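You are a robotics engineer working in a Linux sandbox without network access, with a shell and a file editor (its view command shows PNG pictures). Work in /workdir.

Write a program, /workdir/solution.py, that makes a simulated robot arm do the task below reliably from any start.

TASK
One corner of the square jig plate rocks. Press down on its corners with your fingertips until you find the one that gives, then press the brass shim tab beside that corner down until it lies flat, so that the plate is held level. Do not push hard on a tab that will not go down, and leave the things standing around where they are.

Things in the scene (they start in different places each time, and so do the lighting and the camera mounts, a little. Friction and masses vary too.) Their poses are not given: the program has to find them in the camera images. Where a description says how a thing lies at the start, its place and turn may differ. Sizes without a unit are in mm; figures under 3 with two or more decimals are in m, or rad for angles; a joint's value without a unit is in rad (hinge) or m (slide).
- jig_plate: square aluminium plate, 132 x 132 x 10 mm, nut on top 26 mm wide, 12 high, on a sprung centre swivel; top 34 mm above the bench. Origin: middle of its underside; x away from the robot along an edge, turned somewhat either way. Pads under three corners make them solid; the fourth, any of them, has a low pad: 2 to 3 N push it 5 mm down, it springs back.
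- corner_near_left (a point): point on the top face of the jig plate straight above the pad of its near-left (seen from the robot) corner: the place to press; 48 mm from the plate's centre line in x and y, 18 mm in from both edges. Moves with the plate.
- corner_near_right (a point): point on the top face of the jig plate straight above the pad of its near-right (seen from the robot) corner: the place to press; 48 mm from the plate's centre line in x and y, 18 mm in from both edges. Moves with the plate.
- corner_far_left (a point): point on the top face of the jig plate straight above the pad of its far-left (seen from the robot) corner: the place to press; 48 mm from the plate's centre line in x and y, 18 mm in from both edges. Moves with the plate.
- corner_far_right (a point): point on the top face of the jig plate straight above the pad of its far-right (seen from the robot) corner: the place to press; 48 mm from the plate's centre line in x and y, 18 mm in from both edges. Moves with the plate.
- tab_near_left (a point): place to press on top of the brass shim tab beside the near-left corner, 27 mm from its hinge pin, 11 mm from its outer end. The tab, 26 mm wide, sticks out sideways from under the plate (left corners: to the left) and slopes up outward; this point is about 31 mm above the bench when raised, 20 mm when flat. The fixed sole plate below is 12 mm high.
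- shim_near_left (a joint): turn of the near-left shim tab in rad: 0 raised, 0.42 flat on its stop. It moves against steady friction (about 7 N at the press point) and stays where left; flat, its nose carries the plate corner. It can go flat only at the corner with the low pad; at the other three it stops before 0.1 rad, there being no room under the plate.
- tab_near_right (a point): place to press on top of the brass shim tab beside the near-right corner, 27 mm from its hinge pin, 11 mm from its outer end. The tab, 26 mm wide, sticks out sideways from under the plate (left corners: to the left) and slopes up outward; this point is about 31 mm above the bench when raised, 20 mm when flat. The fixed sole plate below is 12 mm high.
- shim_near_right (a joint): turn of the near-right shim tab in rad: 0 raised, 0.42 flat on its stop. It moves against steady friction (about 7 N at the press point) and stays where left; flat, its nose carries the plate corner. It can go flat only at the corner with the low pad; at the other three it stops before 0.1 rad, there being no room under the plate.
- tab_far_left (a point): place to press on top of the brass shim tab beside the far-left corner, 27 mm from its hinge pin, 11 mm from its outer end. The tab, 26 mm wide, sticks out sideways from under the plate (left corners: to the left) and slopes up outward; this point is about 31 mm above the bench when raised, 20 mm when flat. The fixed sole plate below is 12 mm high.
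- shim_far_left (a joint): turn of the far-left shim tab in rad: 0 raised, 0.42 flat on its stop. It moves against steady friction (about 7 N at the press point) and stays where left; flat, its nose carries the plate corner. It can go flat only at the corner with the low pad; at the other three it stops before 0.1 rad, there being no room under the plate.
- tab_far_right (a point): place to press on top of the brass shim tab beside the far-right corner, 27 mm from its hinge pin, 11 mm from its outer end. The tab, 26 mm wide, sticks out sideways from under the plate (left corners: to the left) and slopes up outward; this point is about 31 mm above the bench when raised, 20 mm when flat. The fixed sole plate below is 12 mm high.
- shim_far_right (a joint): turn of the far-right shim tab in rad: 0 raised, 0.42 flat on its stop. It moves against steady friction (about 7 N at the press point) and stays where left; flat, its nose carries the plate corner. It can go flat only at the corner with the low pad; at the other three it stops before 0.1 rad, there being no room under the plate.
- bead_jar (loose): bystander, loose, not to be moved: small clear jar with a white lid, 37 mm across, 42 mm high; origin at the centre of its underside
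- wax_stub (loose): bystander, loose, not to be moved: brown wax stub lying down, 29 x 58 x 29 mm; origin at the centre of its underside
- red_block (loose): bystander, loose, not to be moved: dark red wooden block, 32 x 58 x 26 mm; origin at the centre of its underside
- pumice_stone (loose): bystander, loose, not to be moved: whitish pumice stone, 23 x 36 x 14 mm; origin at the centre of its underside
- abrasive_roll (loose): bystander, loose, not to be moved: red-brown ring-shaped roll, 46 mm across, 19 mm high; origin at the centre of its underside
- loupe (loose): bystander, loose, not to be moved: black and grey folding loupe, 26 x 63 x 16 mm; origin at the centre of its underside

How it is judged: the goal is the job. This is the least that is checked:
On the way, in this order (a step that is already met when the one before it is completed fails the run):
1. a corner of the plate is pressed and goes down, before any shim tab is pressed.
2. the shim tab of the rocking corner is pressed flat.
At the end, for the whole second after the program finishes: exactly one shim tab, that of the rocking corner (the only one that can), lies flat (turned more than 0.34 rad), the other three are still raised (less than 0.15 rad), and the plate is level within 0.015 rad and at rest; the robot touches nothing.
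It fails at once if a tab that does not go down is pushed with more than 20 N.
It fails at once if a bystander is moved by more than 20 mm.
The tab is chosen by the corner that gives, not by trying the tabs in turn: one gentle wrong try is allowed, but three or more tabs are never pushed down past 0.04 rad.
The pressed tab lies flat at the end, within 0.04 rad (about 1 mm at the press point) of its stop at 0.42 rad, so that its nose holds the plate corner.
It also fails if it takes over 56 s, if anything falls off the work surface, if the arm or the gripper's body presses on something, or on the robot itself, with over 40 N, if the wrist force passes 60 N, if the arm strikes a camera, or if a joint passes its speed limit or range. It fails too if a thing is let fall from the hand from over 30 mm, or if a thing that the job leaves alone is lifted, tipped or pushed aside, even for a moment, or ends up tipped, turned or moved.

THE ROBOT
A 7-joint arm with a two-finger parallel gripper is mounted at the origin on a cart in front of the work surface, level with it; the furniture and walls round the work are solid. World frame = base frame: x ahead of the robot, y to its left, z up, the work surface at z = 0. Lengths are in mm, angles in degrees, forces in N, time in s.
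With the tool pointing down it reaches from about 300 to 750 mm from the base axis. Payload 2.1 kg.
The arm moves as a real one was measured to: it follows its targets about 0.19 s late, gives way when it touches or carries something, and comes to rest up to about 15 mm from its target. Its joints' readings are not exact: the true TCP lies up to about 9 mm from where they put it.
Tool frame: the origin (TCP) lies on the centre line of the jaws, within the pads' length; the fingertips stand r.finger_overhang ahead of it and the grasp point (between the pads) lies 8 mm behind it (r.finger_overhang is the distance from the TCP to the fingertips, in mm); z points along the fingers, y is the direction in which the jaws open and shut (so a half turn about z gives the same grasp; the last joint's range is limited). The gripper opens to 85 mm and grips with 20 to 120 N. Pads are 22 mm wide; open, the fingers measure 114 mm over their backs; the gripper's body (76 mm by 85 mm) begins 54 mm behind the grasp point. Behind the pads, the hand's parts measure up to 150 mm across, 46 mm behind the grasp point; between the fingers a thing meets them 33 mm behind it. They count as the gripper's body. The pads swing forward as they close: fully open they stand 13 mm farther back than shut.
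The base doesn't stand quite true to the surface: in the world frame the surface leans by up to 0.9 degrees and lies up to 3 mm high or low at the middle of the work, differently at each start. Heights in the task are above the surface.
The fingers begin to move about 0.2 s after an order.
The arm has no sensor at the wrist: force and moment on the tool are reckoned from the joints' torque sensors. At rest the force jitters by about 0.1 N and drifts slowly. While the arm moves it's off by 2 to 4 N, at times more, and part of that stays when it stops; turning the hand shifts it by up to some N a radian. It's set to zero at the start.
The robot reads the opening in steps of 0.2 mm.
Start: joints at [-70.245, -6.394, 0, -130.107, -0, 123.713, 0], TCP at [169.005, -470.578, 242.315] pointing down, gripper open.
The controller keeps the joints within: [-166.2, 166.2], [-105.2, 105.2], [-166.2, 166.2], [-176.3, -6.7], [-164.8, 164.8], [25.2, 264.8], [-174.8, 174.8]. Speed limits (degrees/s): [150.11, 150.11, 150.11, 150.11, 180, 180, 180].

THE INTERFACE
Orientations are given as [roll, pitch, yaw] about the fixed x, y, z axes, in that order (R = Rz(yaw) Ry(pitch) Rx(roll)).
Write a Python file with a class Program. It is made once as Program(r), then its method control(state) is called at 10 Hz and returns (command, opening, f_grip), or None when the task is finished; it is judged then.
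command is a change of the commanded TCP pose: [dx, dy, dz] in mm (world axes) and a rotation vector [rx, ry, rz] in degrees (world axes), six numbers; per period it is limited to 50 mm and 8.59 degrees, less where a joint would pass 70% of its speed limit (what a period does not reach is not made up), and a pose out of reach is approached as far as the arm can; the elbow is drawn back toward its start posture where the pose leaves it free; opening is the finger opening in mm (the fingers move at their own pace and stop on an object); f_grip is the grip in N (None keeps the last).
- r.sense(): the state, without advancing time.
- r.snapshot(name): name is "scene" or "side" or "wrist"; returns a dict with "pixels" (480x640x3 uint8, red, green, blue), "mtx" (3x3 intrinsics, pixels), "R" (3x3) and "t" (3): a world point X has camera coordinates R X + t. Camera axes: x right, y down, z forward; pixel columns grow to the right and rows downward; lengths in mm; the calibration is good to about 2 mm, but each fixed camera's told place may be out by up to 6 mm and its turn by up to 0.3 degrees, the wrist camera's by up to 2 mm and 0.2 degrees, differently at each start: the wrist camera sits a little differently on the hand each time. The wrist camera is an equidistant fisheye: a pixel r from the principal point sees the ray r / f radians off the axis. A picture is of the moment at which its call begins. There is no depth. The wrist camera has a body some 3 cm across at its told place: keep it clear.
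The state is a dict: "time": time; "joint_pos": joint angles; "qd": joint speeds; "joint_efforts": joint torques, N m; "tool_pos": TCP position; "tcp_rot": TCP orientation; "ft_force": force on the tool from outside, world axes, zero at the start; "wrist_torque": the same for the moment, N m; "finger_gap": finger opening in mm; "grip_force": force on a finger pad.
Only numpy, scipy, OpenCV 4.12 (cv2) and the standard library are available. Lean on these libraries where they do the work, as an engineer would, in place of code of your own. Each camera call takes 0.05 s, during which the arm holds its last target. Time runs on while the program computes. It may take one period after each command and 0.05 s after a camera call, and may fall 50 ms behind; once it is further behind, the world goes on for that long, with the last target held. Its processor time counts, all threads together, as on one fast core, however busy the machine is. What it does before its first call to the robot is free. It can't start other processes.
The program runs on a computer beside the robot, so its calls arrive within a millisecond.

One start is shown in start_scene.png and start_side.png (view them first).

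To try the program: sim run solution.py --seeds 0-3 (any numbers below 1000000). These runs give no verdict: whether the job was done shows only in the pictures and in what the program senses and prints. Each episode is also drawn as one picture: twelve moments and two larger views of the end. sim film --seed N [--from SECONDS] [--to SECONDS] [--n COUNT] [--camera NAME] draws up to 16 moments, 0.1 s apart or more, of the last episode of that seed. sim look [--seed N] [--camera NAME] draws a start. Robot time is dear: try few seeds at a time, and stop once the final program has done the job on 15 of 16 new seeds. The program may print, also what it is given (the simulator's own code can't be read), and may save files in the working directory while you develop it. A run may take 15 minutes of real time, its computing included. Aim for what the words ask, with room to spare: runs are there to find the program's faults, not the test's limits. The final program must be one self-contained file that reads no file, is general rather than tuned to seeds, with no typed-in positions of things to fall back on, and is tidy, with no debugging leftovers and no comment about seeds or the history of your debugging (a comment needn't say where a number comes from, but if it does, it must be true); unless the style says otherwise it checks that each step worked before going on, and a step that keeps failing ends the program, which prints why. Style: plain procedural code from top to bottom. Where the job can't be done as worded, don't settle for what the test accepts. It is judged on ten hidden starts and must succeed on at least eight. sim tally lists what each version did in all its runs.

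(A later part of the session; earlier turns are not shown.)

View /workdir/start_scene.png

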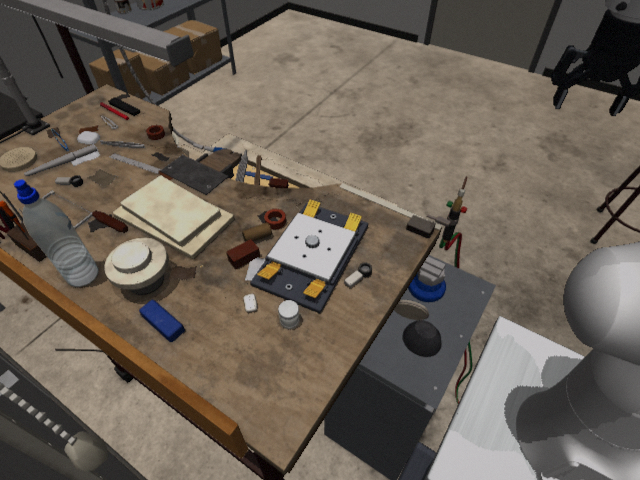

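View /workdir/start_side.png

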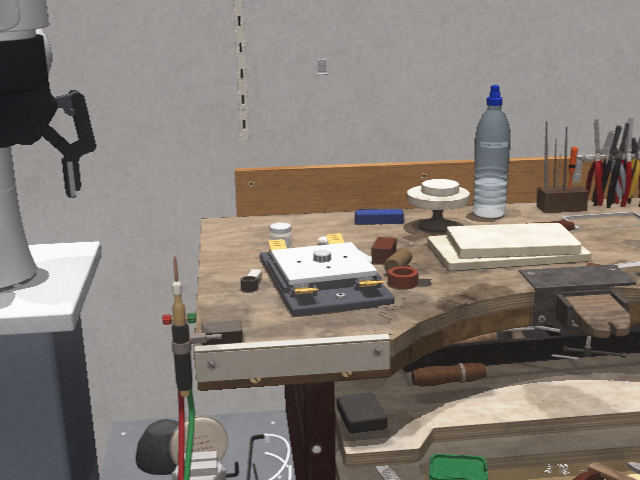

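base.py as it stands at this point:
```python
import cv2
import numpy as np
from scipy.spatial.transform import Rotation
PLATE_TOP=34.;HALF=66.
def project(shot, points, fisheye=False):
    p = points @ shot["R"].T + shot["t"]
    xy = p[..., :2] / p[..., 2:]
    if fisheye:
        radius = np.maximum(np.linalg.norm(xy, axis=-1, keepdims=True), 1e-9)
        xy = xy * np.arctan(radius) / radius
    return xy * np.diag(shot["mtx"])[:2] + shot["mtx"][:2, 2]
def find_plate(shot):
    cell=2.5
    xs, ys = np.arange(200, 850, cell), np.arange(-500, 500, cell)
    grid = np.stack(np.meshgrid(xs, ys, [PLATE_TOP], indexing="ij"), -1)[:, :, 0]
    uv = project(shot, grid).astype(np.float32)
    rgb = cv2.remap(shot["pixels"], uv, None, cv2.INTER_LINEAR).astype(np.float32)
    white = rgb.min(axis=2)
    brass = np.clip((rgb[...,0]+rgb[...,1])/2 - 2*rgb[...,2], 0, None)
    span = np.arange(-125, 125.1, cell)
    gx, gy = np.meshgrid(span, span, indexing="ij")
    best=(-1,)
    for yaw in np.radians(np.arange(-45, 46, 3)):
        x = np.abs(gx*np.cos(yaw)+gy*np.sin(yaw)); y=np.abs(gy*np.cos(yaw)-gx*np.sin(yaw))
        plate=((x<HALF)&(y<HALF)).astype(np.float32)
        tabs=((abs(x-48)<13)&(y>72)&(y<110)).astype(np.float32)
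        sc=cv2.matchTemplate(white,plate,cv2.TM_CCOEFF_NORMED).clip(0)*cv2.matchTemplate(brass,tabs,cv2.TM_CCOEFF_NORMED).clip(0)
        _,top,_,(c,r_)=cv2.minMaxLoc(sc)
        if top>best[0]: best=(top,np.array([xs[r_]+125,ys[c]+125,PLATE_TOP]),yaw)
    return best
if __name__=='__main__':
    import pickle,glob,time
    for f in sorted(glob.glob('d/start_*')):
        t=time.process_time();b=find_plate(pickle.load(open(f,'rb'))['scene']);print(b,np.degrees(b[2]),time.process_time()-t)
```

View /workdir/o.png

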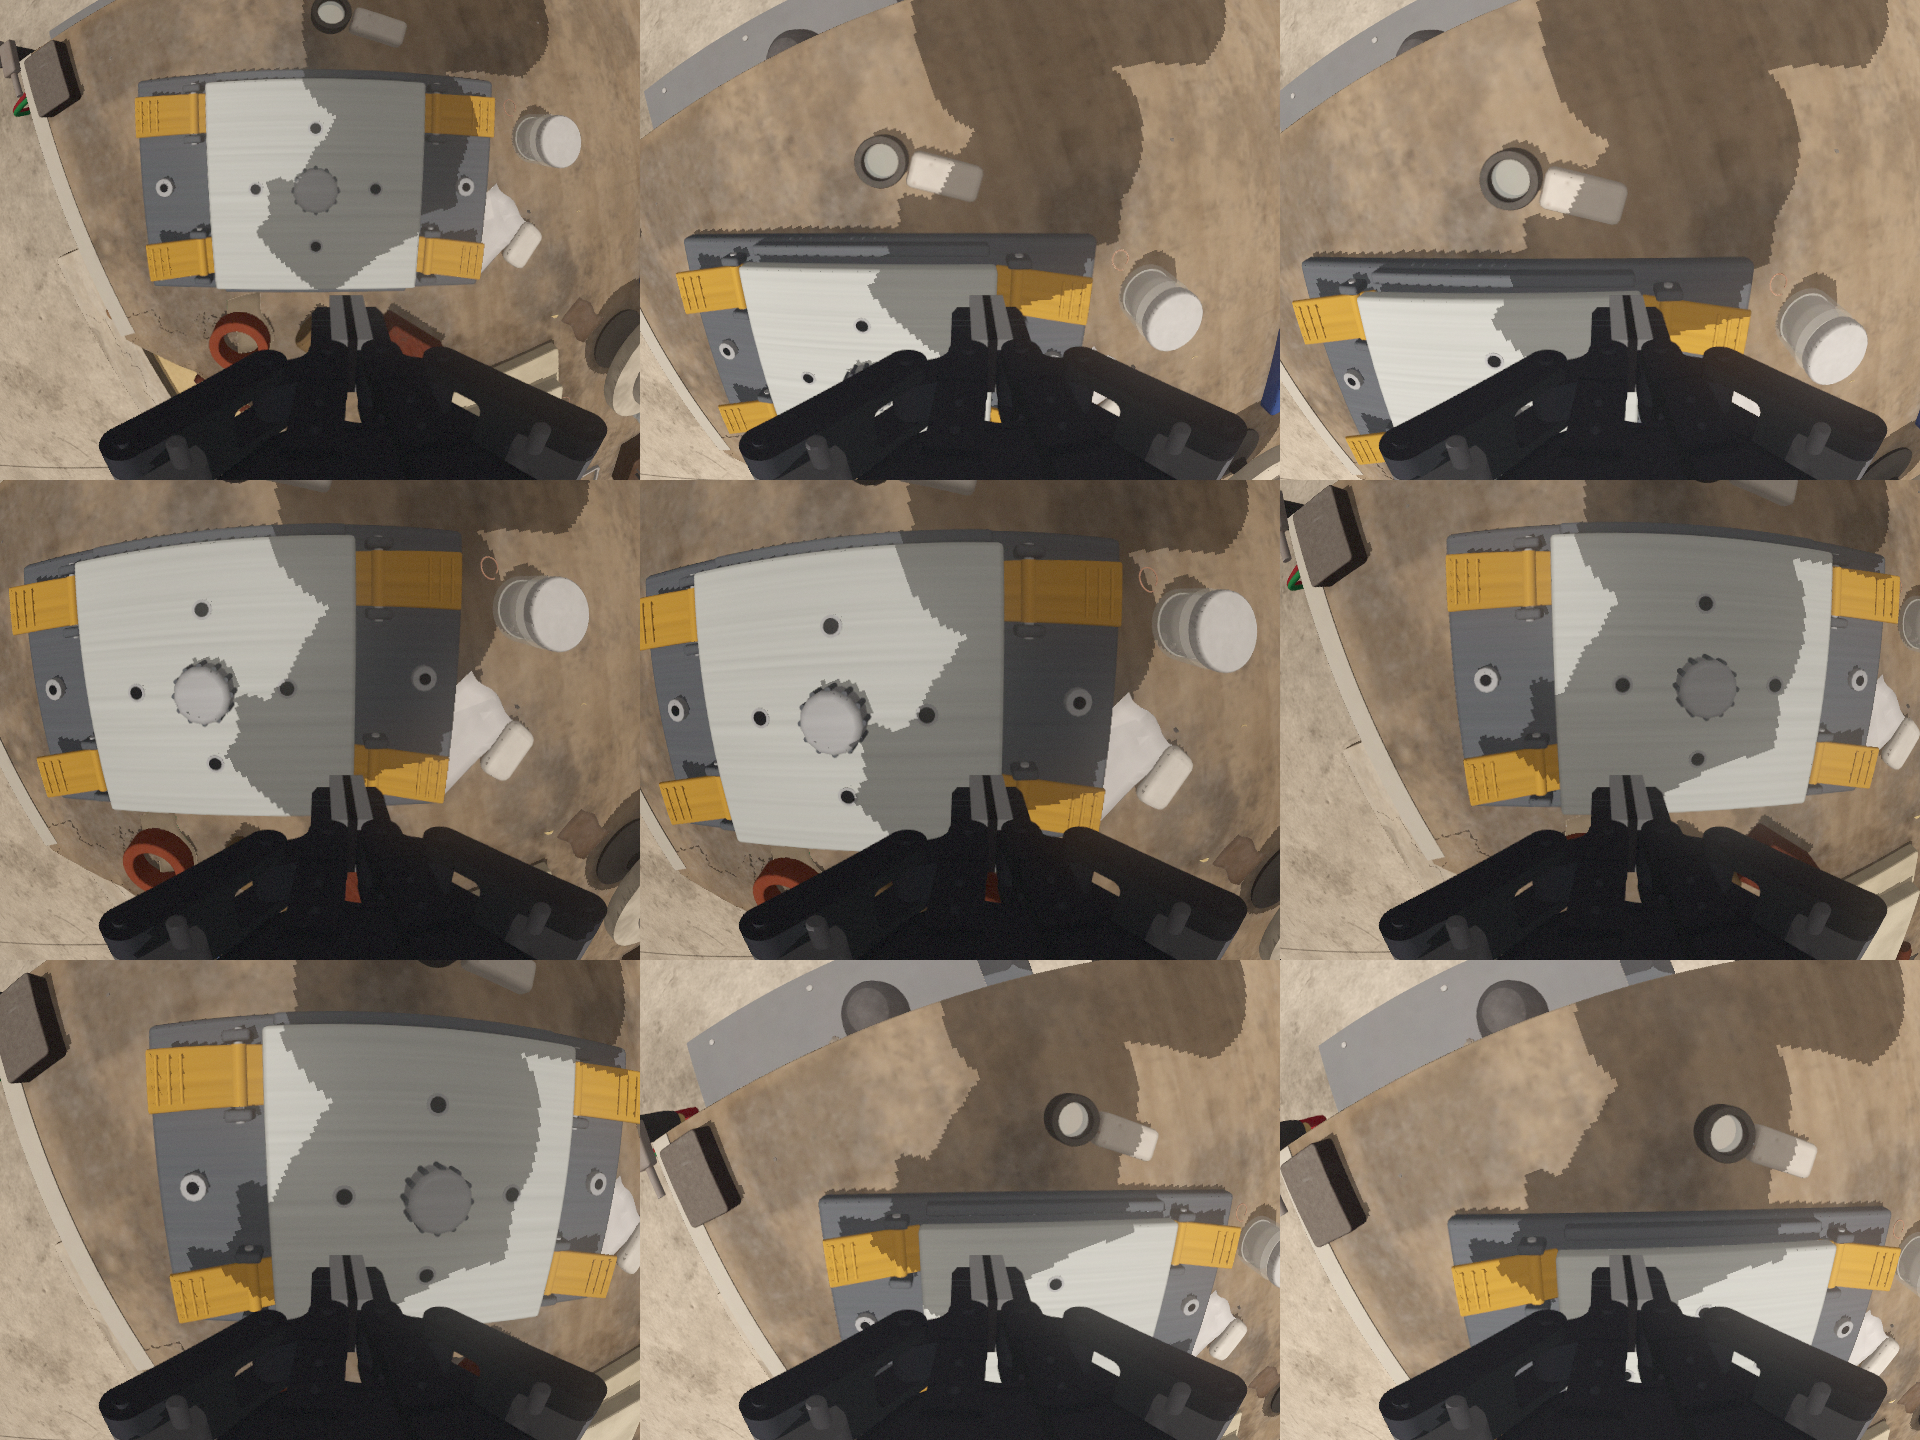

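```bash
cd /workdir; cat > fit.py <<'E'
from base import *
from scipy.optimize import least_squares
from scipy.ndimage import map_coordinates, gaussian_filter1d
def sample(image, shot, points):
    uv = project(shot, points, True)
    return map_coordinates(image, [uv[..., 1], uv[..., 0]], order=1, mode="nearest")
def to_world(pose, pts): 
    pts=np.asarray(pts,float)
    return pts @ Rotation.from_euler("xyz", pose[3:]).as_matrix().T + pose[:3]
def fit_plate(shot, pose):
    blue = np.log(cv2.GaussianBlur(shot["pixels"][..., 2].astype(np.float32), (0, 0), 0.7) + 10)
    along = np.linspace(-58, 58, 30)
    normals = np.repeat([[1,0,0],[0,1,0],[-1,0,0],[0,-1,0]], len(along), axis=0).astype(float)
    rim = HALF*normals + np.tile(along,4)[:,None]*np.cross([0,0,1],normals)
    for reach in (10,4,2):
        offs=np.arange(-reach,reach+.01,.1)
        pts=to_world(pose, rim[:,None]+offs[:,None]*normals[:,None])
        fall=-gaussian_filter1d(sample(blue,shot,pts),3,axis=1,order=1,mode='nearest')
        seen=pts[np.arange(len(rim)),fall.argmax(1)]
        eye=-shot['R'].T@shot['t']
        def res(p):
            R=Rotation.from_euler('xyz',p[3:]).as_matrix()
            o=(eye-p[:3])@R; d=(seen-eye)@R
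            hit=o-d*o[2]/d[:,2:]
            return (hit*normals).sum(1)-HALF
        f=least_squares(res,pose,loss='cauchy',f_scale=reach/8,x_scale=[1,1,1,.01,.01,.01]); pose=f.x
    return pose,(abs(f.fun)<.6).reshape(4,-1).mean(1),f.fun
if __name__=='__main__':
    import pickle,glob,time
    np.set_printoptions(precision=2,suppress=True,linewidth=200)
    L,S=pickle.load(open(sorted(glob.glob('d/e1_*'))[-1],'rb'))
    out=[]
    for i in (0,3,4,5,6):
        tag,shot,st,c,yaw=S[i]
        t=time.process_time()
        p,q,r=fit_plate(shot,np.r_[c,0,0,yaw]); print(p[:3],np.degrees(p[3:]),q,time.process_time()-t)
        if i==0: print(r.reshape(4,-1)); print([to_world(p,[48*a,48*b,0]) for a,b in((-1,1),(1,1),(1,-1),(-1,-1))])
        if i in (0,3,5):
            g=np.stack(np.meshgrid(np.arange(80,-80,-.25),np.arange(140,-140,-.25),[0.],indexing='ij'),-1)[:,:,0]
            im=cv2.remap(shot['pixels'],project(shot,to_world(p,g),True).astype('f'),None,cv2.INTER_CUBIC)
            for y in (66,-66,80,-80,100,-100,110,-110): cv2.line(im,(int((140-y)*4),0),(int((140-y)*4),640),(255,0,0),1)
            for x in (66,-66,48,-48): cv2.line(im,(0,int((80-x)*4)),(1120,int((80-x)*4)),(255,0,0),1)
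            out.append(im); print('eye',(-shot['R'].T@shot['t']-p[:3])@Rotation.from_euler('xyz',p[3:]).as_matrix())
    cv2.imwrite('o.png',np.vstack(out)[...,::-1])
E
python3 fit.py
```

View /workdir/o.png

```text
[ 512.25 -113.95   32.24] [ -0.8    1.86 -17.6 ] [0.9  0.7  0.97 0.47] 0.02670994999999987
[[-0.3  -0.2   0.    0.    0.01 -0.09  0.01  0.01  0.01  0.01  0.01  0.11  0.11 -0.98  1.11  1.01  0.02  0.02 -0.18 -0.08 -0.08  0.02  0.03  0.13  0.23  0.03 -0.07 -0.07  0.03 -0.16]
 [ 0.52  0.04  0.05 -0.23  0.59  0.4   0.62  0.34 -0.15 -1.53 -1.42  1.21  0.22  0.34  0.86 -0.33  0.19  0.   -0.38 -0.47 -0.45 -0.03  0.19 -0.4  -0.68 -0.87  1.36 -0.43 -0.01  1.11]
 [ 1.   -0.31 -0.11 -0.31 -0.11 -0.11 -0.11 -0.11 -0.11 -0.01 -0.01 -0.12 -0.12  0.08  0.18  0.18  0.18  0.18  0.08 -0.12 -0.12 -0.02  0.08  0.08  0.08 -0.03  0.08  0.07 -0.03  0.17]
 [ 0.17 -0.05  0.14  0.73  0.31  1.51 -0.82  1.78 -1.14  0.35  1.84 -1.08 -0.19  1.9   1.08  0.87 -0.35 -1.46 -0.97 -0.08  1.1  -0.51  1.08 -0.04  0.15  1.64  0.12 -1.19 -0.1  -0.31]]
[array([481.01, -53.68,  33.13]), array([572.47, -82.7 ,  30.01]), array([ 543.48, -174.21,   31.35]), array([ 452.03, -145.19,   34.47])]
eye [-43.18  -9.71 226.23]
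[ 510.34 -107.86   27.51] [ -0.89  -9.13 -17.42] [0.9  0.5  0.97 0.53] 0.02455839900000001
eye [ -9.19  36.89 172.06]
[ 510.36 -106.56   22.69] [-10.96  -6.35 -14.69] [0.37 0.5  1.   0.3 ] 0.05183162000000019
[ 513.07 -105.7    31.52] [ -0.9    1.27 -17.67] [0.8  0.4  0.93 0.37] 0.028919013000000104
eye [-39.96 -62.19 163.35]
[ 510.53 -105.25   23.26] [  9.07  -2.23 -19.66] [0.57 0.33 0.93 0.37] 0.027571452000000107
```

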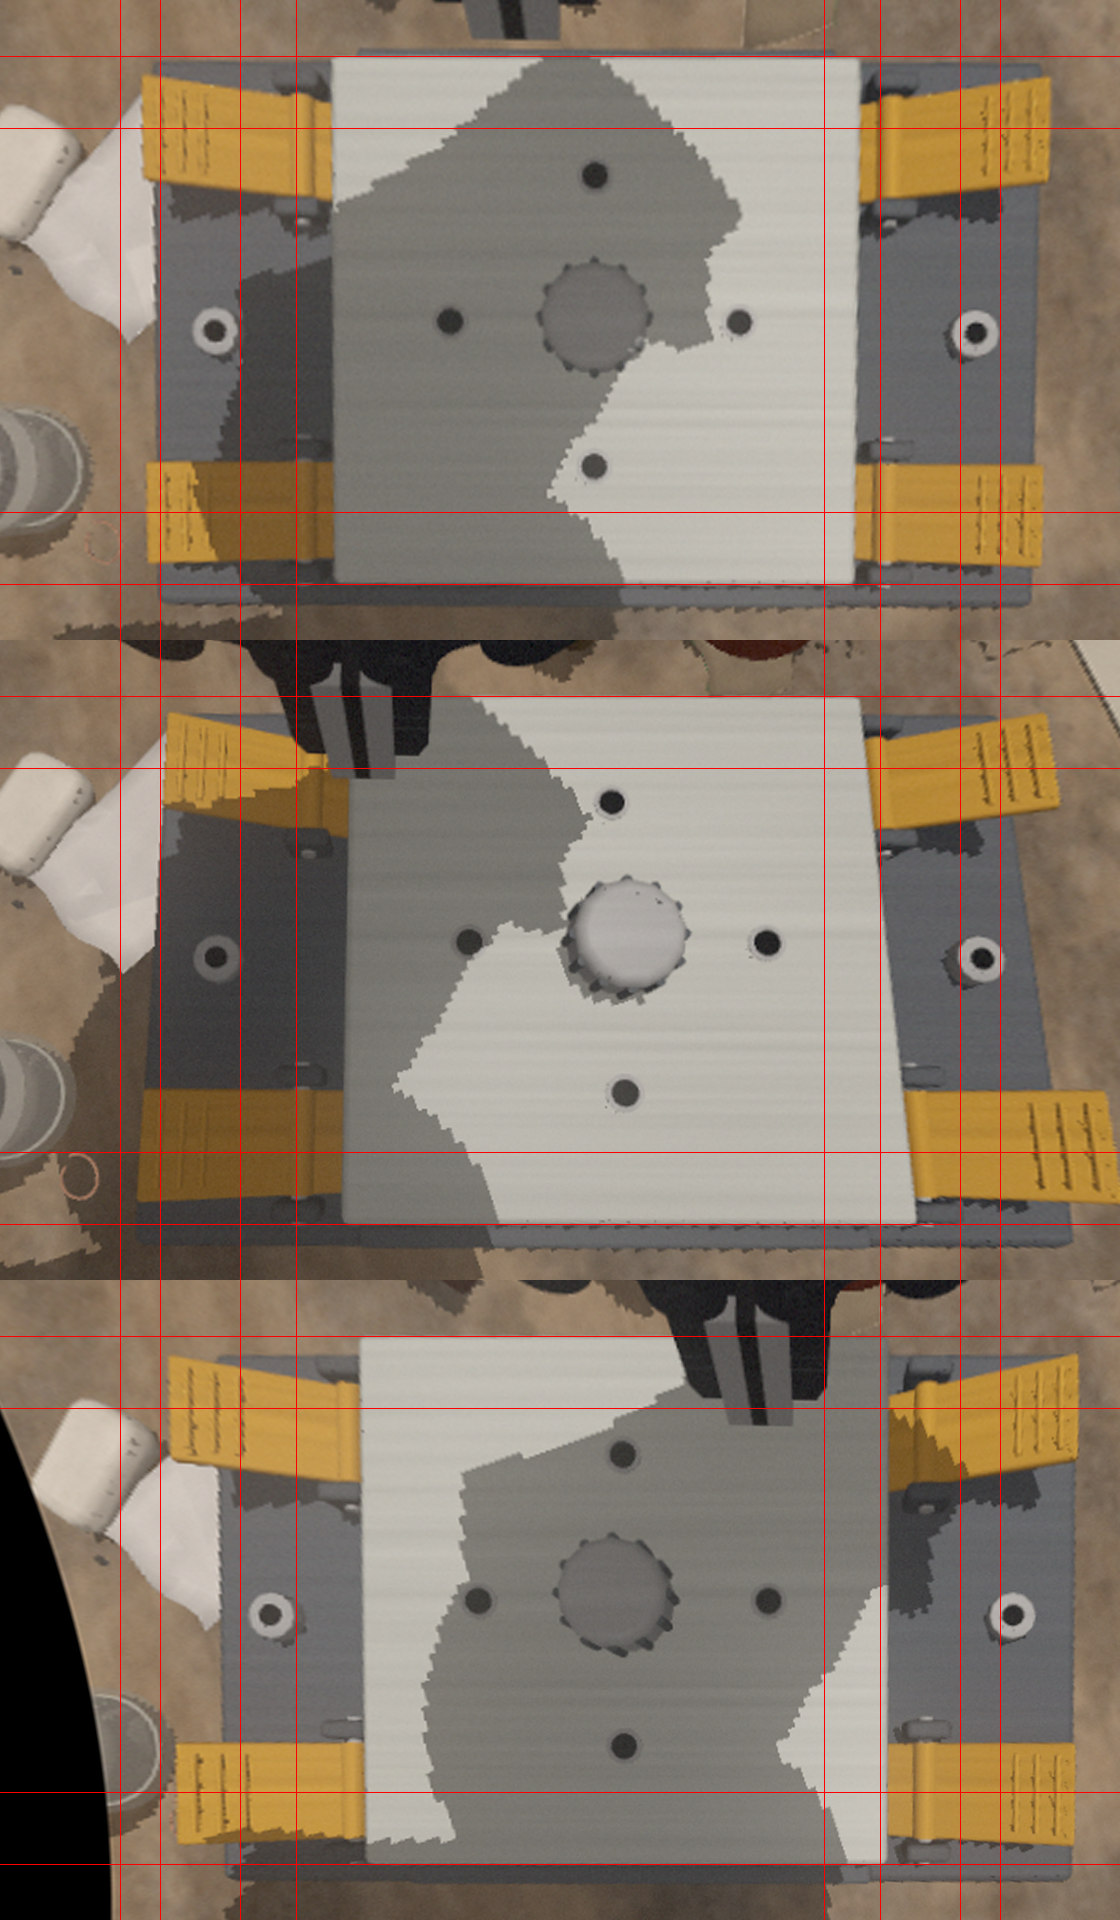

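```bash
cd /workdir; python3 - <<'E'
s=open('base.py').read()
s=s.replace("def find_plate(shot):\n    cell=2.5\n    xs, ys = np.arange(200, 850, cell), np.arange(-500, 500, cell)","def find_plate(shot,fish=False,mid=(525,0),half=(325,500)):\n    cell=2.5\n    xs, ys = [np.arange(m-h,m+h,cell) for m,h in zip(mid,half)]").replace("project(shot, grid)","project(shot, grid,fish)")
open('base.py','w').write(s)
s=open('fit.py').read()
s=s.replace("        p,q,r=","        sc,c,yaw=find_plate(shot,True,c[:2],(165,165)); print(sc,c,np.degrees(yaw))\n        p,q,r=").replace("(10,4,2)","(7,3,1.5)")
open('fit.py','w').write(s)
E
python3 fit.py
```

View /workdir/o.png

```text
0.49952462315559387 [ 507.5 -122.5   34. ] -18.0
[ 509.26 -122.05   31.13] [ -0.98   0.1  -17.76] [0.9  0.9  1.   0.97] 0.07106860100000001
[[-0.21 -0.31 -0.21 -0.2   0.1   0.1   0.1   0.1   0.    0.    0.1   0.1   0.1   0.11  0.01  0.71  0.91  1.01 -0.09 -0.09 -0.19 -0.09 -0.08  0.02  0.02  0.02  0.12 -0.18 -0.18 -0.18]
 [ 0.44 -0.16  0.03 -0.17  0.03 -0.17  0.03 -0.07  0.62  1.02 -0.78 -0.08  0.12  0.01 -0.09 -0.19  0.11 -0.09  0.01 -0.1   0.1   0.    0.1  -0.    0.2   0.09 -0.01  0.19 -0.01  0.09]
 [ 0.02 -0.08  0.02  0.12  0.12  0.02  0.12  0.12  0.02  0.02 -0.09  0.11  0.21  0.21  0.21  0.21  0.01 -0.19 -0.19 -0.09 -0.09 -0.09  0.01 -0.19 -0.09  0.01 -0.19 -0.09 -0.29 -0.09]
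 [ 0.06 -0.04  0.16 -0.24 -0.03 -0.03 -0.03  0.27 -0.33 -0.13 -0.03 -0.42 -0.02 -0.22  0.08 -0.32 -0.12 -0.22 -0.11 -0.01  0.09  0.19  0.09  0.09  0.09  0.1   0.2   0.1   0.2   0.6 ]]
[array([478.19, -61.71,  30.39]), array([569.61, -90.99,  30.22]), array([ 540.33, -182.4 ,   31.86]), array([ 448.9 , -153.12,   32.04])]
eye [-35.82  -1.93 228.68]
0.5572283267974854 [ 510. -120.   34.] -18.0
[ 509.59 -120.98   32.08] [ -1.1    0.16 -17.68] [0.93 0.87 1.   1.  ] 0.06473961400000006
eye [-40.17  49.   164.12]
0.5311990976333618 [ 507.5 -120.    34. ] -18.0
[ 509.32 -120.62   31.87] [ -1.73  -0.22 -17.6 ] [0.67 0.8  1.   1.  ] 0.06462317400000006
0.47511616349220276 [ 507.5 -122.5   34. ] -18.0
[ 507.83 -120.88   30.89] [ -0.74   0.1  -17.72] [0.8  1.   1.   0.93] 0.06296435200000006
eye [-36.17 -45.73 165.14]
0.45196112990379333 [ 505.  -122.5   34. ] -18.0
[ 507.88 -120.17   31.76] [ -1.7    0.34 -17.6 ] [0.47 1.   1.   0.97] 0.06867054899999991
```

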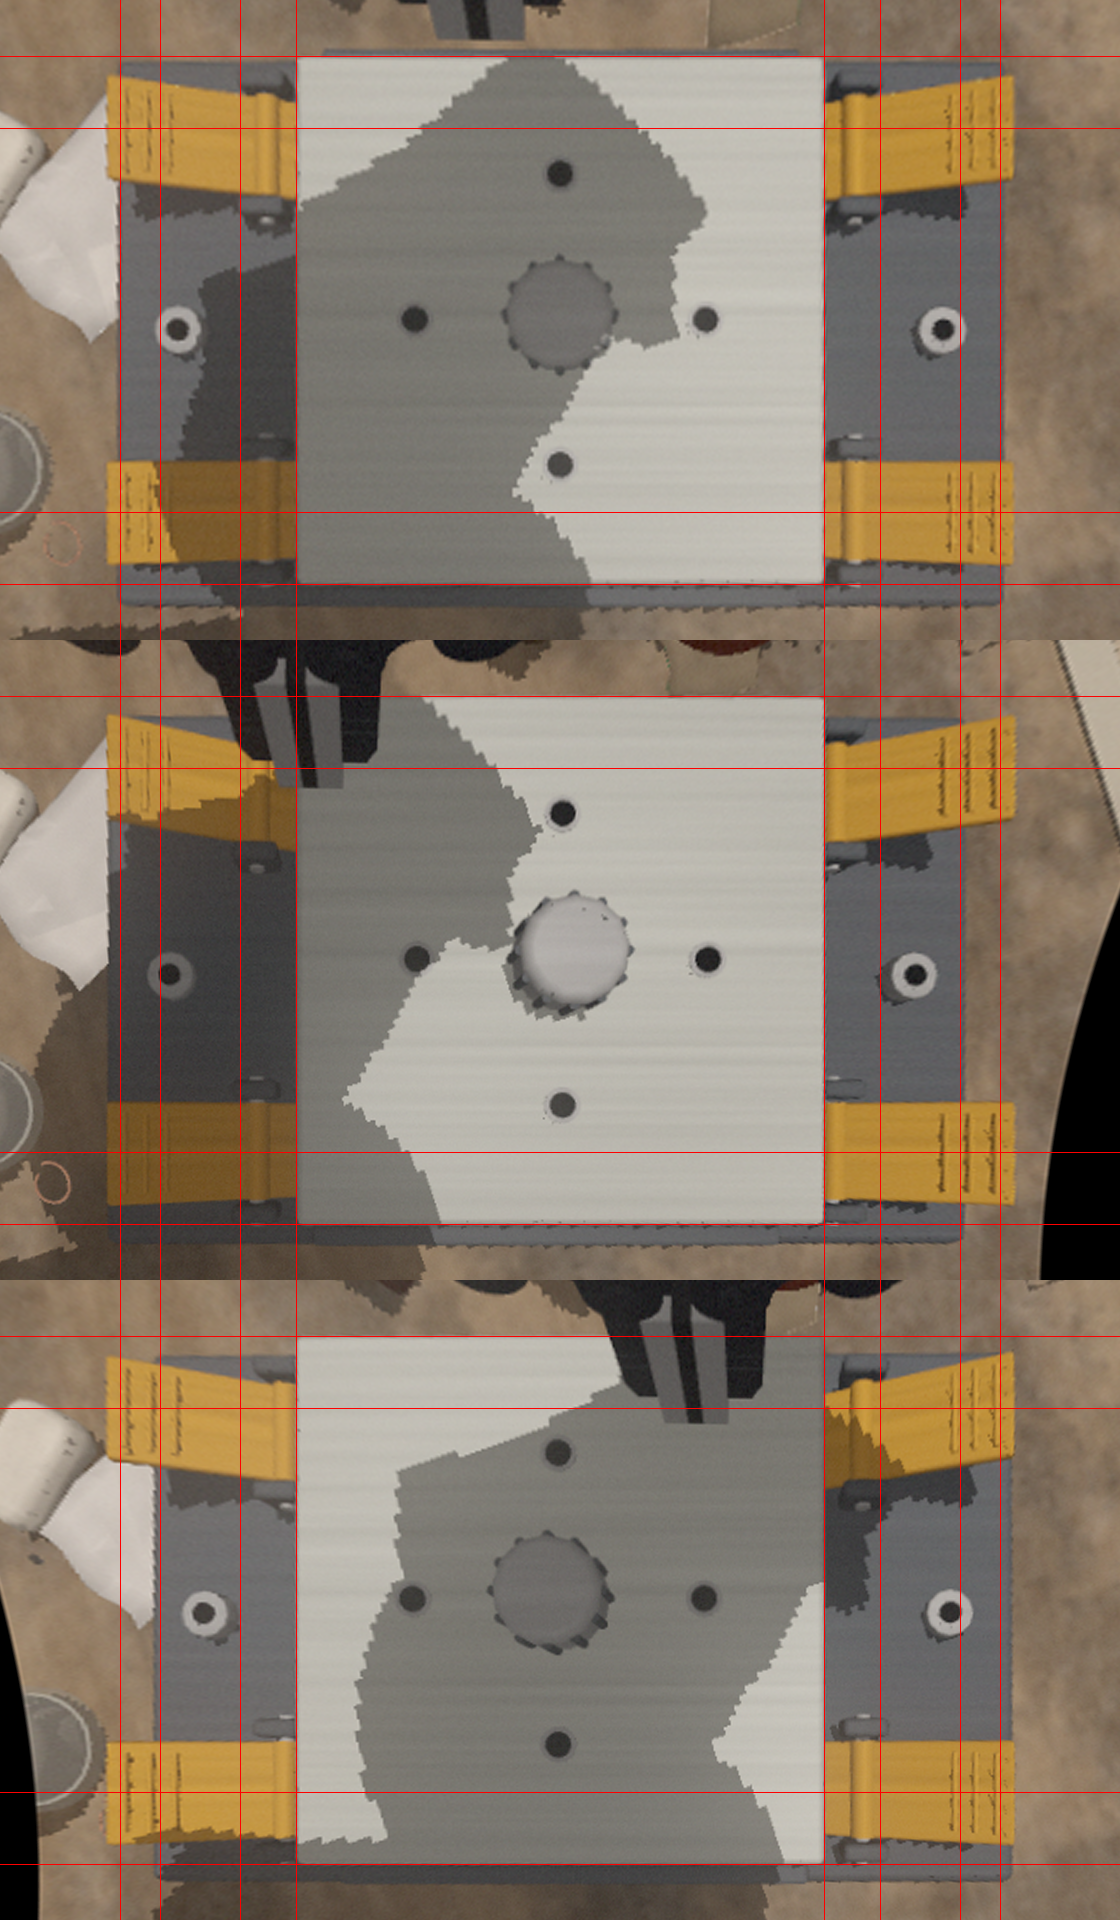

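```bash
cd /workdir; cat > solution.py <<'E'
"""Find the rocking corner of the jig plate by touch and press its shim tab flat.

Lengths are in mm, forces in N, angles in rad. A plate pose is [x, y, z, roll, pitch, yaw]
of the middle of the plate's top face. Functions that move the arm are generators: they
yield one command for each control period.
"""
import cv2
import numpy as np
from scipy.ndimage import gaussian_filter1d, map_coordinates
from scipy.optimize import brentq, least_squares
from scipy.spatial.transform import Rotation

# The jig. Plate frame: x away from the robot, y to the left, z = 0 on the top face.
PLATE_TOP = 34.0        # above the bench
PLATE_HALF = 66.0
PAD_OFFSET = 48.0
TAB_WIDTH = 26.0
TAB_LENGTH = 38.0       # hinge pin to outer end
TAB_PRESS = 27.0        # hinge pin to press point
TAB_SLOPE = 0.42        # when raised
TAB_FLAT_Z = -14.0      # top of a flat tab
CORNERS = {"near-left": (-1, 1), "far-left": (1, 1), "far-right": (1, -1), "near-right": (-1, -1)}

# The way of working.
PERIOD = 0.1
TIME_LIMIT = 56.0
LOOK_POINT = (45.0, 0.0, 90.0)  # fingertips here, the wrist camera sees the whole jig
HOVER = 20.0                    # fingertips above the plate between presses
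CORNER_FORCE = 7.0
TRY_FORCE = 11.0                # the most asked of a tab that has not yet gone down
SEAT_FORCE = 14.0
GRIP = 40.0


class Failure(Exception):
    """A step did not work; the message says why."""


# ---------------------------------------------------------------- seeing

def to_world(pose, points):
    return np.asarray(points, float) @ Rotation.from_euler("xyz", pose[3:]).as_matrix().T + pose[:3]


def to_plate(pose, points):
    return (points - pose[:3]) @ Rotation.from_euler("xyz", pose[3:]).as_matrix()


def snapshot(r, name):
    shot = dict(r.snapshot(name), fisheye=name == "wrist")
    shot["eye"] = -shot["R"].T @ shot["t"]
    return shot


def colours_at(shot, points):
    """Red, green and blue of the picture at world points, as three arrays."""
    in_camera = points @ shot["R"].T + shot["t"]
    xy = in_camera[..., :2] / in_camera[..., 2:]
    if shot["fisheye"]:
        radius = np.maximum(np.linalg.norm(xy, axis=-1, keepdims=True), 1e-9)
        xy = xy * np.arctan(radius) / radius
    uv = xy * np.diag(shot["mtx"])[:2] + shot["mtx"][:2, 2]
    return [map_coordinates(channel, [uv[..., 1], uv[..., 0]], np.float32, order=1)
            for channel in np.moveaxis(shot["pixels"], 2, 0)]


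def match_jig(shot, low, high):
    """Rough plate pose within an x-y box: the best match of a pale square with four brass tabs."""
    cell, margin = 2.5, 125.0
    xs, ys = (np.arange(a - margin, b + margin, cell) for a, b in zip(low, high))
    red, green, blue = colours_at(shot, np.stack(np.meshgrid(xs, ys, PLATE_TOP, indexing="ij"), -1)[:, :, 0])
    pale = np.minimum(np.minimum(red, green), blue)
    brass = np.maximum((red + green) / 2 - 2 * blue, 0)

    span = np.arange(-margin, margin + cell / 2, cell)
    grid_x, grid_y = np.meshgrid(span, span, indexing="ij")
    best_score, best_pose = 0.0, None
    for yaw in np.radians(np.arange(-45, 46, 3)):
        x = np.abs(grid_x * np.cos(yaw) + grid_y * np.sin(yaw))
        y = np.abs(grid_y * np.cos(yaw) - grid_x * np.sin(yaw))
        square = (x < PLATE_HALF) & (y < PLATE_HALF)
        tabs = (np.abs(x - PAD_OFFSET) < TAB_WIDTH / 2) & (y > PLATE_HALF) & (y < PLATE_HALF + 45)
        scores = (cv2.matchTemplate(pale, np.float32(square), cv2.TM_CCOEFF_NORMED).clip(0)
                  * cv2.matchTemplate(brass, np.float32(tabs), cv2.TM_CCOEFF_NORMED).clip(0))
        _, score, _, (column, row) = cv2.minMaxLoc(scores)
        if score > best_score:
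            best_score = score
            best_pose = np.array([xs[row] + margin, ys[column] + margin, PLATE_TOP, 0, 0, yaw])
    return best_pose if best_score > 0.2 else None


def fit_plate(shot, pose):
    """Refine a plate pose on the outline of the top face; None if a side is not clearly seen."""
    along = np.linspace(-58, 58, 30)
    normals = np.repeat([[1.0, 0, 0], [0, 1, 0], [-1, 0, 0], [0, -1, 0]], len(along), axis=0)
    outline = PLATE_HALF * normals + np.tile(along, 4)[:, None] * np.cross([0, 0, 1], normals)

    def outline_errors(trial, edge_points):
        eye = to_plate(trial, shot["eye"])
        rays = to_plate(trial, edge_points) - eye
        on_face = eye - rays * eye[2] / rays[:, 2:]
        return (on_face * normals).sum(axis=1) - PLATE_HALF

    for reach in (7.0, 3.0, 1.5):
        lines = to_world(pose, outline[:, None] + np.arange(-reach, reach, 0.1)[:, None] * normals[:, None])
        blue = np.log(colours_at(shot, lines)[2] + 10)
        steepest_fall = gaussian_filter1d(blue, 5, order=1, mode="nearest").argmin(axis=1)
        fit = least_squares(outline_errors, pose, args=(lines[np.arange(len(lines)), steepest_fall],),
                            loss="cauchy", f_scale=reach / 8, x_scale=[1, 1, 1, 0.01, 0.01, 0.01])
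        pose = fit.x
    seen = (np.abs(fit.fun) < 0.6).reshape(4, -1).mean(axis=1)
    return pose if seen.min() > 0.5 and np.abs(pose[3:5]).max() < 0.06 else None


def tab_end(shot, pose, corner, z):
    """Distance from the plate's centre line to a tab's outer end, taking the end to be at height z."""
    side_x, side_y = CORNERS[corner]
    out = PLATE_HALF + np.arange(30, 65, 0.1)
    across = PAD_OFFSET + np.linspace(-5, 5, 11)
    strip = np.stack(np.meshgrid(side_x * across, side_y * out, z, indexing="ij"), -1)[:, :, 0]
    red, _, blue = colours_at(shot, to_world(pose, strip))
    brassiness = np.median((red - blue) / (red + blue + 1), axis=0)
    return out[gaussian_filter1d(brassiness, 5, order=1, mode="nearest").argmin()]


def tab_turn(shot, pose, corner, hinge):
    """Turn of a tab (0 raised, TAB_SLOPE flat), from where its outer end is seen."""
    eye = to_plate(pose, shot["eye"])
    eye_out = eye[1] * CORNERS[corner][1]
    sight = (tab_end(shot, pose, corner, TAB_FLAT_Z / 2) - eye_out) / (eye[2] - TAB_FLAT_Z / 2)
    turns = np.linspace(0.05, 0.6, 111)
    out = hinge + TAB_LENGTH * np.cos(TAB_SLOPE - turns)
    z = TAB_FLAT_Z + TAB_LENGTH * np.sin(TAB_SLOPE - turns)
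    return turns[np.abs((out - eye_out) / (eye[2] - z) - sight).argmin()]


# ---------------------------------------------------------------- moving

def fingertips(r):
    state = r.sense()
    hand = Rotation.from_euler("xyz", state["tcp_rot"], degrees=True)
    return state["tool_pos"] + hand.apply([0, 0, r.finger_overhang])


def step(arm, shift=(0, 0, 0), turn=(0, 0, 0)):
    """One control period with the fingers shut. arm holds the commanded fingertip pose."""
    arm["place"] = arm["place"] + shift
    arm["hand"] = Rotation.from_rotvec(turn) * arm["hand"]
    yield np.r_[shift, np.degrees(turn)], 0.0, GRIP


def wait(arm, seconds):
    for _ in range(round(seconds / PERIOD)):
        yield from step(arm)


def glide(arm, place, seconds, yaw=None):
    """Move the target smoothly along a straight line, turning the hand to yaw if one is given."""
    shift, turn = place - arm["place"], np.zeros(3)
    if yaw is not None:
        turn = (Rotation.from_euler("xyz", [np.pi, 0, yaw]) * arm["hand"].inv()).as_rotvec()
    progress = (1 - np.cos(np.linspace(0, np.pi, round(seconds / PERIOD) + 1))) / 2
    for share in np.diff(progress):
        yield from step(arm, share * shift, share * turn)


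def steer(r, arm, place):
    """Trim the target until the fingertips, which stop short of it, are at place."""
    for _ in range(15):
        error = place - fingertips(r)
        if np.linalg.norm(error) < 2.0:
            return
        yield from step(arm, np.clip(0.25 * error, -2, 2))


def press(r, arm, point, force, idle_force, floor):
    """Sink the fingertips onto point until they meet force; return where they stop."""
    held = 0
    for _ in range(80):
        tips = fingertips(r)
        load = r.sense()["ft_force"][2] - idle_force
        if tips[2] < floor:
            raise Failure("the fingertips met nothing to press on")
        held = held + 1 if load >= force else 0
        if held == 3:
            return tips
        shift = np.zeros(3)
        if load < force:
            shift[2] = -2.0 if tips[2] > point[2] + 10 else -1.1
        if load < 2.0 and tips[2] > point[2] + 2:
            shift[:2] = np.clip(0.2 * (point - tips)[:2], -1, 1)
        yield from step(arm, shift)
    raise Failure(f"the pressing force never reached {force:.0f} N")


def lift(r, arm, height):
    """Raise the fingertips straight up to height."""
    yield from glide(arm, np.r_[arm["place"][:2], height + 3], 0.7)
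    for _ in range(10):
        if fingertips(r)[2] > height - 8:
            return
        yield from step(arm, [0, 0, 1.0])


# ---------------------------------------------------------------- the steps of the job

def look(r, arm, pose):
    """Measure the plate's pose from above with the wrist camera; return it with the picture."""
    for sideways in (0, 25, -25):
        yield from glide(arm, to_world(pose, np.add(LOOK_POINT, [0, sideways, 0])), 1.1, pose[5])
        yield from wait(arm, 0.6)
        shot = snapshot(r, "wrist")
        rough = match_jig(shot, pose[:2] - 45, pose[:2] + 45)
        fitted = None if rough is None else fit_plate(shot, rough)
        if fitted is not None:
            return fitted, shot
    raise Failure("the wrist camera cannot make out the plate")


def feel_corner(r, arm, pose, corner):
    """Press a corner; return how far above the plate's face, as seen, the fingertips stop."""
    point = to_world(pose, np.r_[PAD_OFFSET * np.array(CORNERS[corner]), 0])
    for _ in range(2):
        yield from glide(arm, point + [0, 0, HOVER], 1.0)
        yield from wait(arm, 0.3)
        tips = yield from press(r, arm, point, CORNER_FORCE, r.sense()["ft_force"][2], point[2] - 14)
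        yield from lift(r, arm, point[2] + HOVER)
        if np.linalg.norm((tips - point)[:2]) < 7 and tips[2] < point[2] + 8:
            return to_plate(pose, tips)[2]
    raise Failure(f"the fingertips keep missing the {corner} corner")


def find_rocking_corner(r, arm, pose):
    """Press the corners until one has sunk clearly below the rest.

    Returns that corner and the height at which the solid ones were felt.
    """
    heights = {}
    for corner in CORNERS:
        heights[corner] = yield from feel_corner(r, arm, pose, corner)
        print(f"{corner} corner stops at {heights[corner]:+.1f} mm")
    lowest, *others = sorted(heights, key=heights.get)
    solid = np.mean([heights[other] for other in others])
    if solid - heights[lowest] > 2:
        return lowest, solid
    raise Failure("no corner gives clearly more than the others")


def press_tab(r, arm, pose, corner, hinge, solid):
    """Press a tab gently and, only if it goes down, seat it on its stop."""
    side_x, side_y = CORNERS[corner]
    point = to_world(pose, [side_x * PAD_OFFSET, side_y * (hinge + TAB_PRESS * np.cos(TAB_SLOPE)), solid])
    above = point + [0, 0, HOVER]
    flat = point[2] + TAB_FLAT_Z
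    yield from glide(arm, above, 1.3)
    yield from wait(arm, 0.3)
    yield from steer(r, arm, above)
    idle_force = r.sense()["ft_force"][2]
    tips = yield from press(r, arm, point, TRY_FORCE, idle_force, flat - 5)
    if tips[2] > flat + 7:
        raise Failure(f"the {corner} tab does not go down under {TRY_FORCE:.0f} N")
    tips = yield from press(r, arm, point, SEAT_FORCE, idle_force, flat - 5)
    print(f"{corner} tab stops {tips[2] - flat:+.1f} mm from flat, off {to_plate(pose,tips)[:2]-to_plate(pose,point)[:2]}")
    yield from lift(r, arm, above[2] + 10)


def shim_plate(r, arm):
    # Find the jig roughly, anywhere in reach, and go over it at the start height.
    pose = match_jig(snapshot(r, "scene"), (300, -400), (750, 400))
    if pose is None:
        raise Failure("the scene camera does not show the jig")
    yield from glide(arm, np.r_[to_world(pose, LOOK_POINT)[:2], arm["place"][2]], 2.4, pose[5])

    # Measure the plate, and the hinge line from the ends of the four raised tabs.
    pose, shot = yield from look(r, arm, pose)
    raised_z = TAB_FLAT_Z + TAB_LENGTH * np.sin(TAB_SLOPE)
    ends = [tab_end(shot, pose, corner, raised_z) for corner in CORNERS]
    hinge = np.median(ends) - TAB_LENGTH * np.cos(TAB_SLOPE)
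    print(pose[:3], np.degrees(pose[3:]), ends)

    corner, solid = yield from find_rocking_corner(r, arm, pose)
    print(f"the {corner} corner gives")

    yield from press_tab(r, arm, pose, corner, hinge, solid)
    after, shot = yield from look(r, arm, pose)
    print(after[:3], np.degrees(after[3:]), [tab_turn(shot, after, c, hinge) for c in CORNERS])


def job(r):
    arm = {"place": fingertips(r), "hand": Rotation.from_euler("xyz", r.sense()["tcp_rot"], degrees=True)}
    try:
        yield from shim_plate(r, arm)
    except Failure as reason:
        print(f"giving up: {reason}")
        yield from lift(r, arm, max(fingertips(r)[2], PLATE_TOP + 2 * HOVER))


class Program:
    def __init__(self, r):
        self.commands = job(r)

    def control(self, state):
        return next(self.commands, None)
E
cat > mkdev.sh <<'E'
cp solution.py dev.py; cat >> dev.py <<'X'

import pickle,time
_SH=[];_L=[]
_snap=snapshot
def snapshot(r,name):
    s=_snap(r,name);_SH.append(s);return s
_P=Program
class Program(_P):
    def control(self,state):
        c=_P.control(self,state);_L.append((state,c))
        if c is None:
            n='d/r_%d.pkl'%time.time_ns();pickle.dump((_L,_SH),open(n,'wb'));print(n)
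        return c
X
E
python3 - <<'E'
from solution import *
import pickle,glob
L,S=pickle.load(open(sorted(glob.glob('d/e1_*'))[-1],'rb'))
def mk(s,f): s=dict(s,fisheye=f); s['eye']=-s['R'].T@s['t']; return s
for f in sorted(glob.glob('d/start_*')): print(match_jig(mk(pickle.load(open(f,'rb'))['scene'],False),(300,-400),(750,400)))
s=mk(S[0][1],True);c=S[0][3]
p=fit_plate(s,match_jig(s,c[:2]-45,c[:2]+45));print(p,[tab_end(s,p,k,1.5) for k in CORNERS],[tab_turn(s,p,k,78) for k in CORNERS])
E
```

```text
[ 4.97500000e+02 -9.25000000e+01  3.40000000e+01  0.00000000e+00
  0.00000000e+00 -1.04719755e-01]
[ 5.05000000e+02 -1.07500000e+02  3.40000000e+01  0.00000000e+00
  0.00000000e+00 -3.14159265e-01]
[ 5.2250000e+02 -1.5250000e+02  3.4000000e+01  0.0000000e+00
  0.0000000e+00  2.0943951e-01]
[ 5.30000000e+02 -1.57500000e+02  3.40000000e+01  0.00000000e+00
  0.00000000e+00  3.14159265e-01]
[ 5.09227378e+02 -1.22075553e+02  3.09775607e+01 -1.55317251e-02
  6.54246751e-04 -3.10028184e-01] [np.float64(112.80000000000024), np.float64(112.50000000000023), np.float64(112.70000000000024), np.float64(112.70000000000024)] [np.float64(0.05), np.float64(0.055), np.float64(0.05), np.float64(0.05)]
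```

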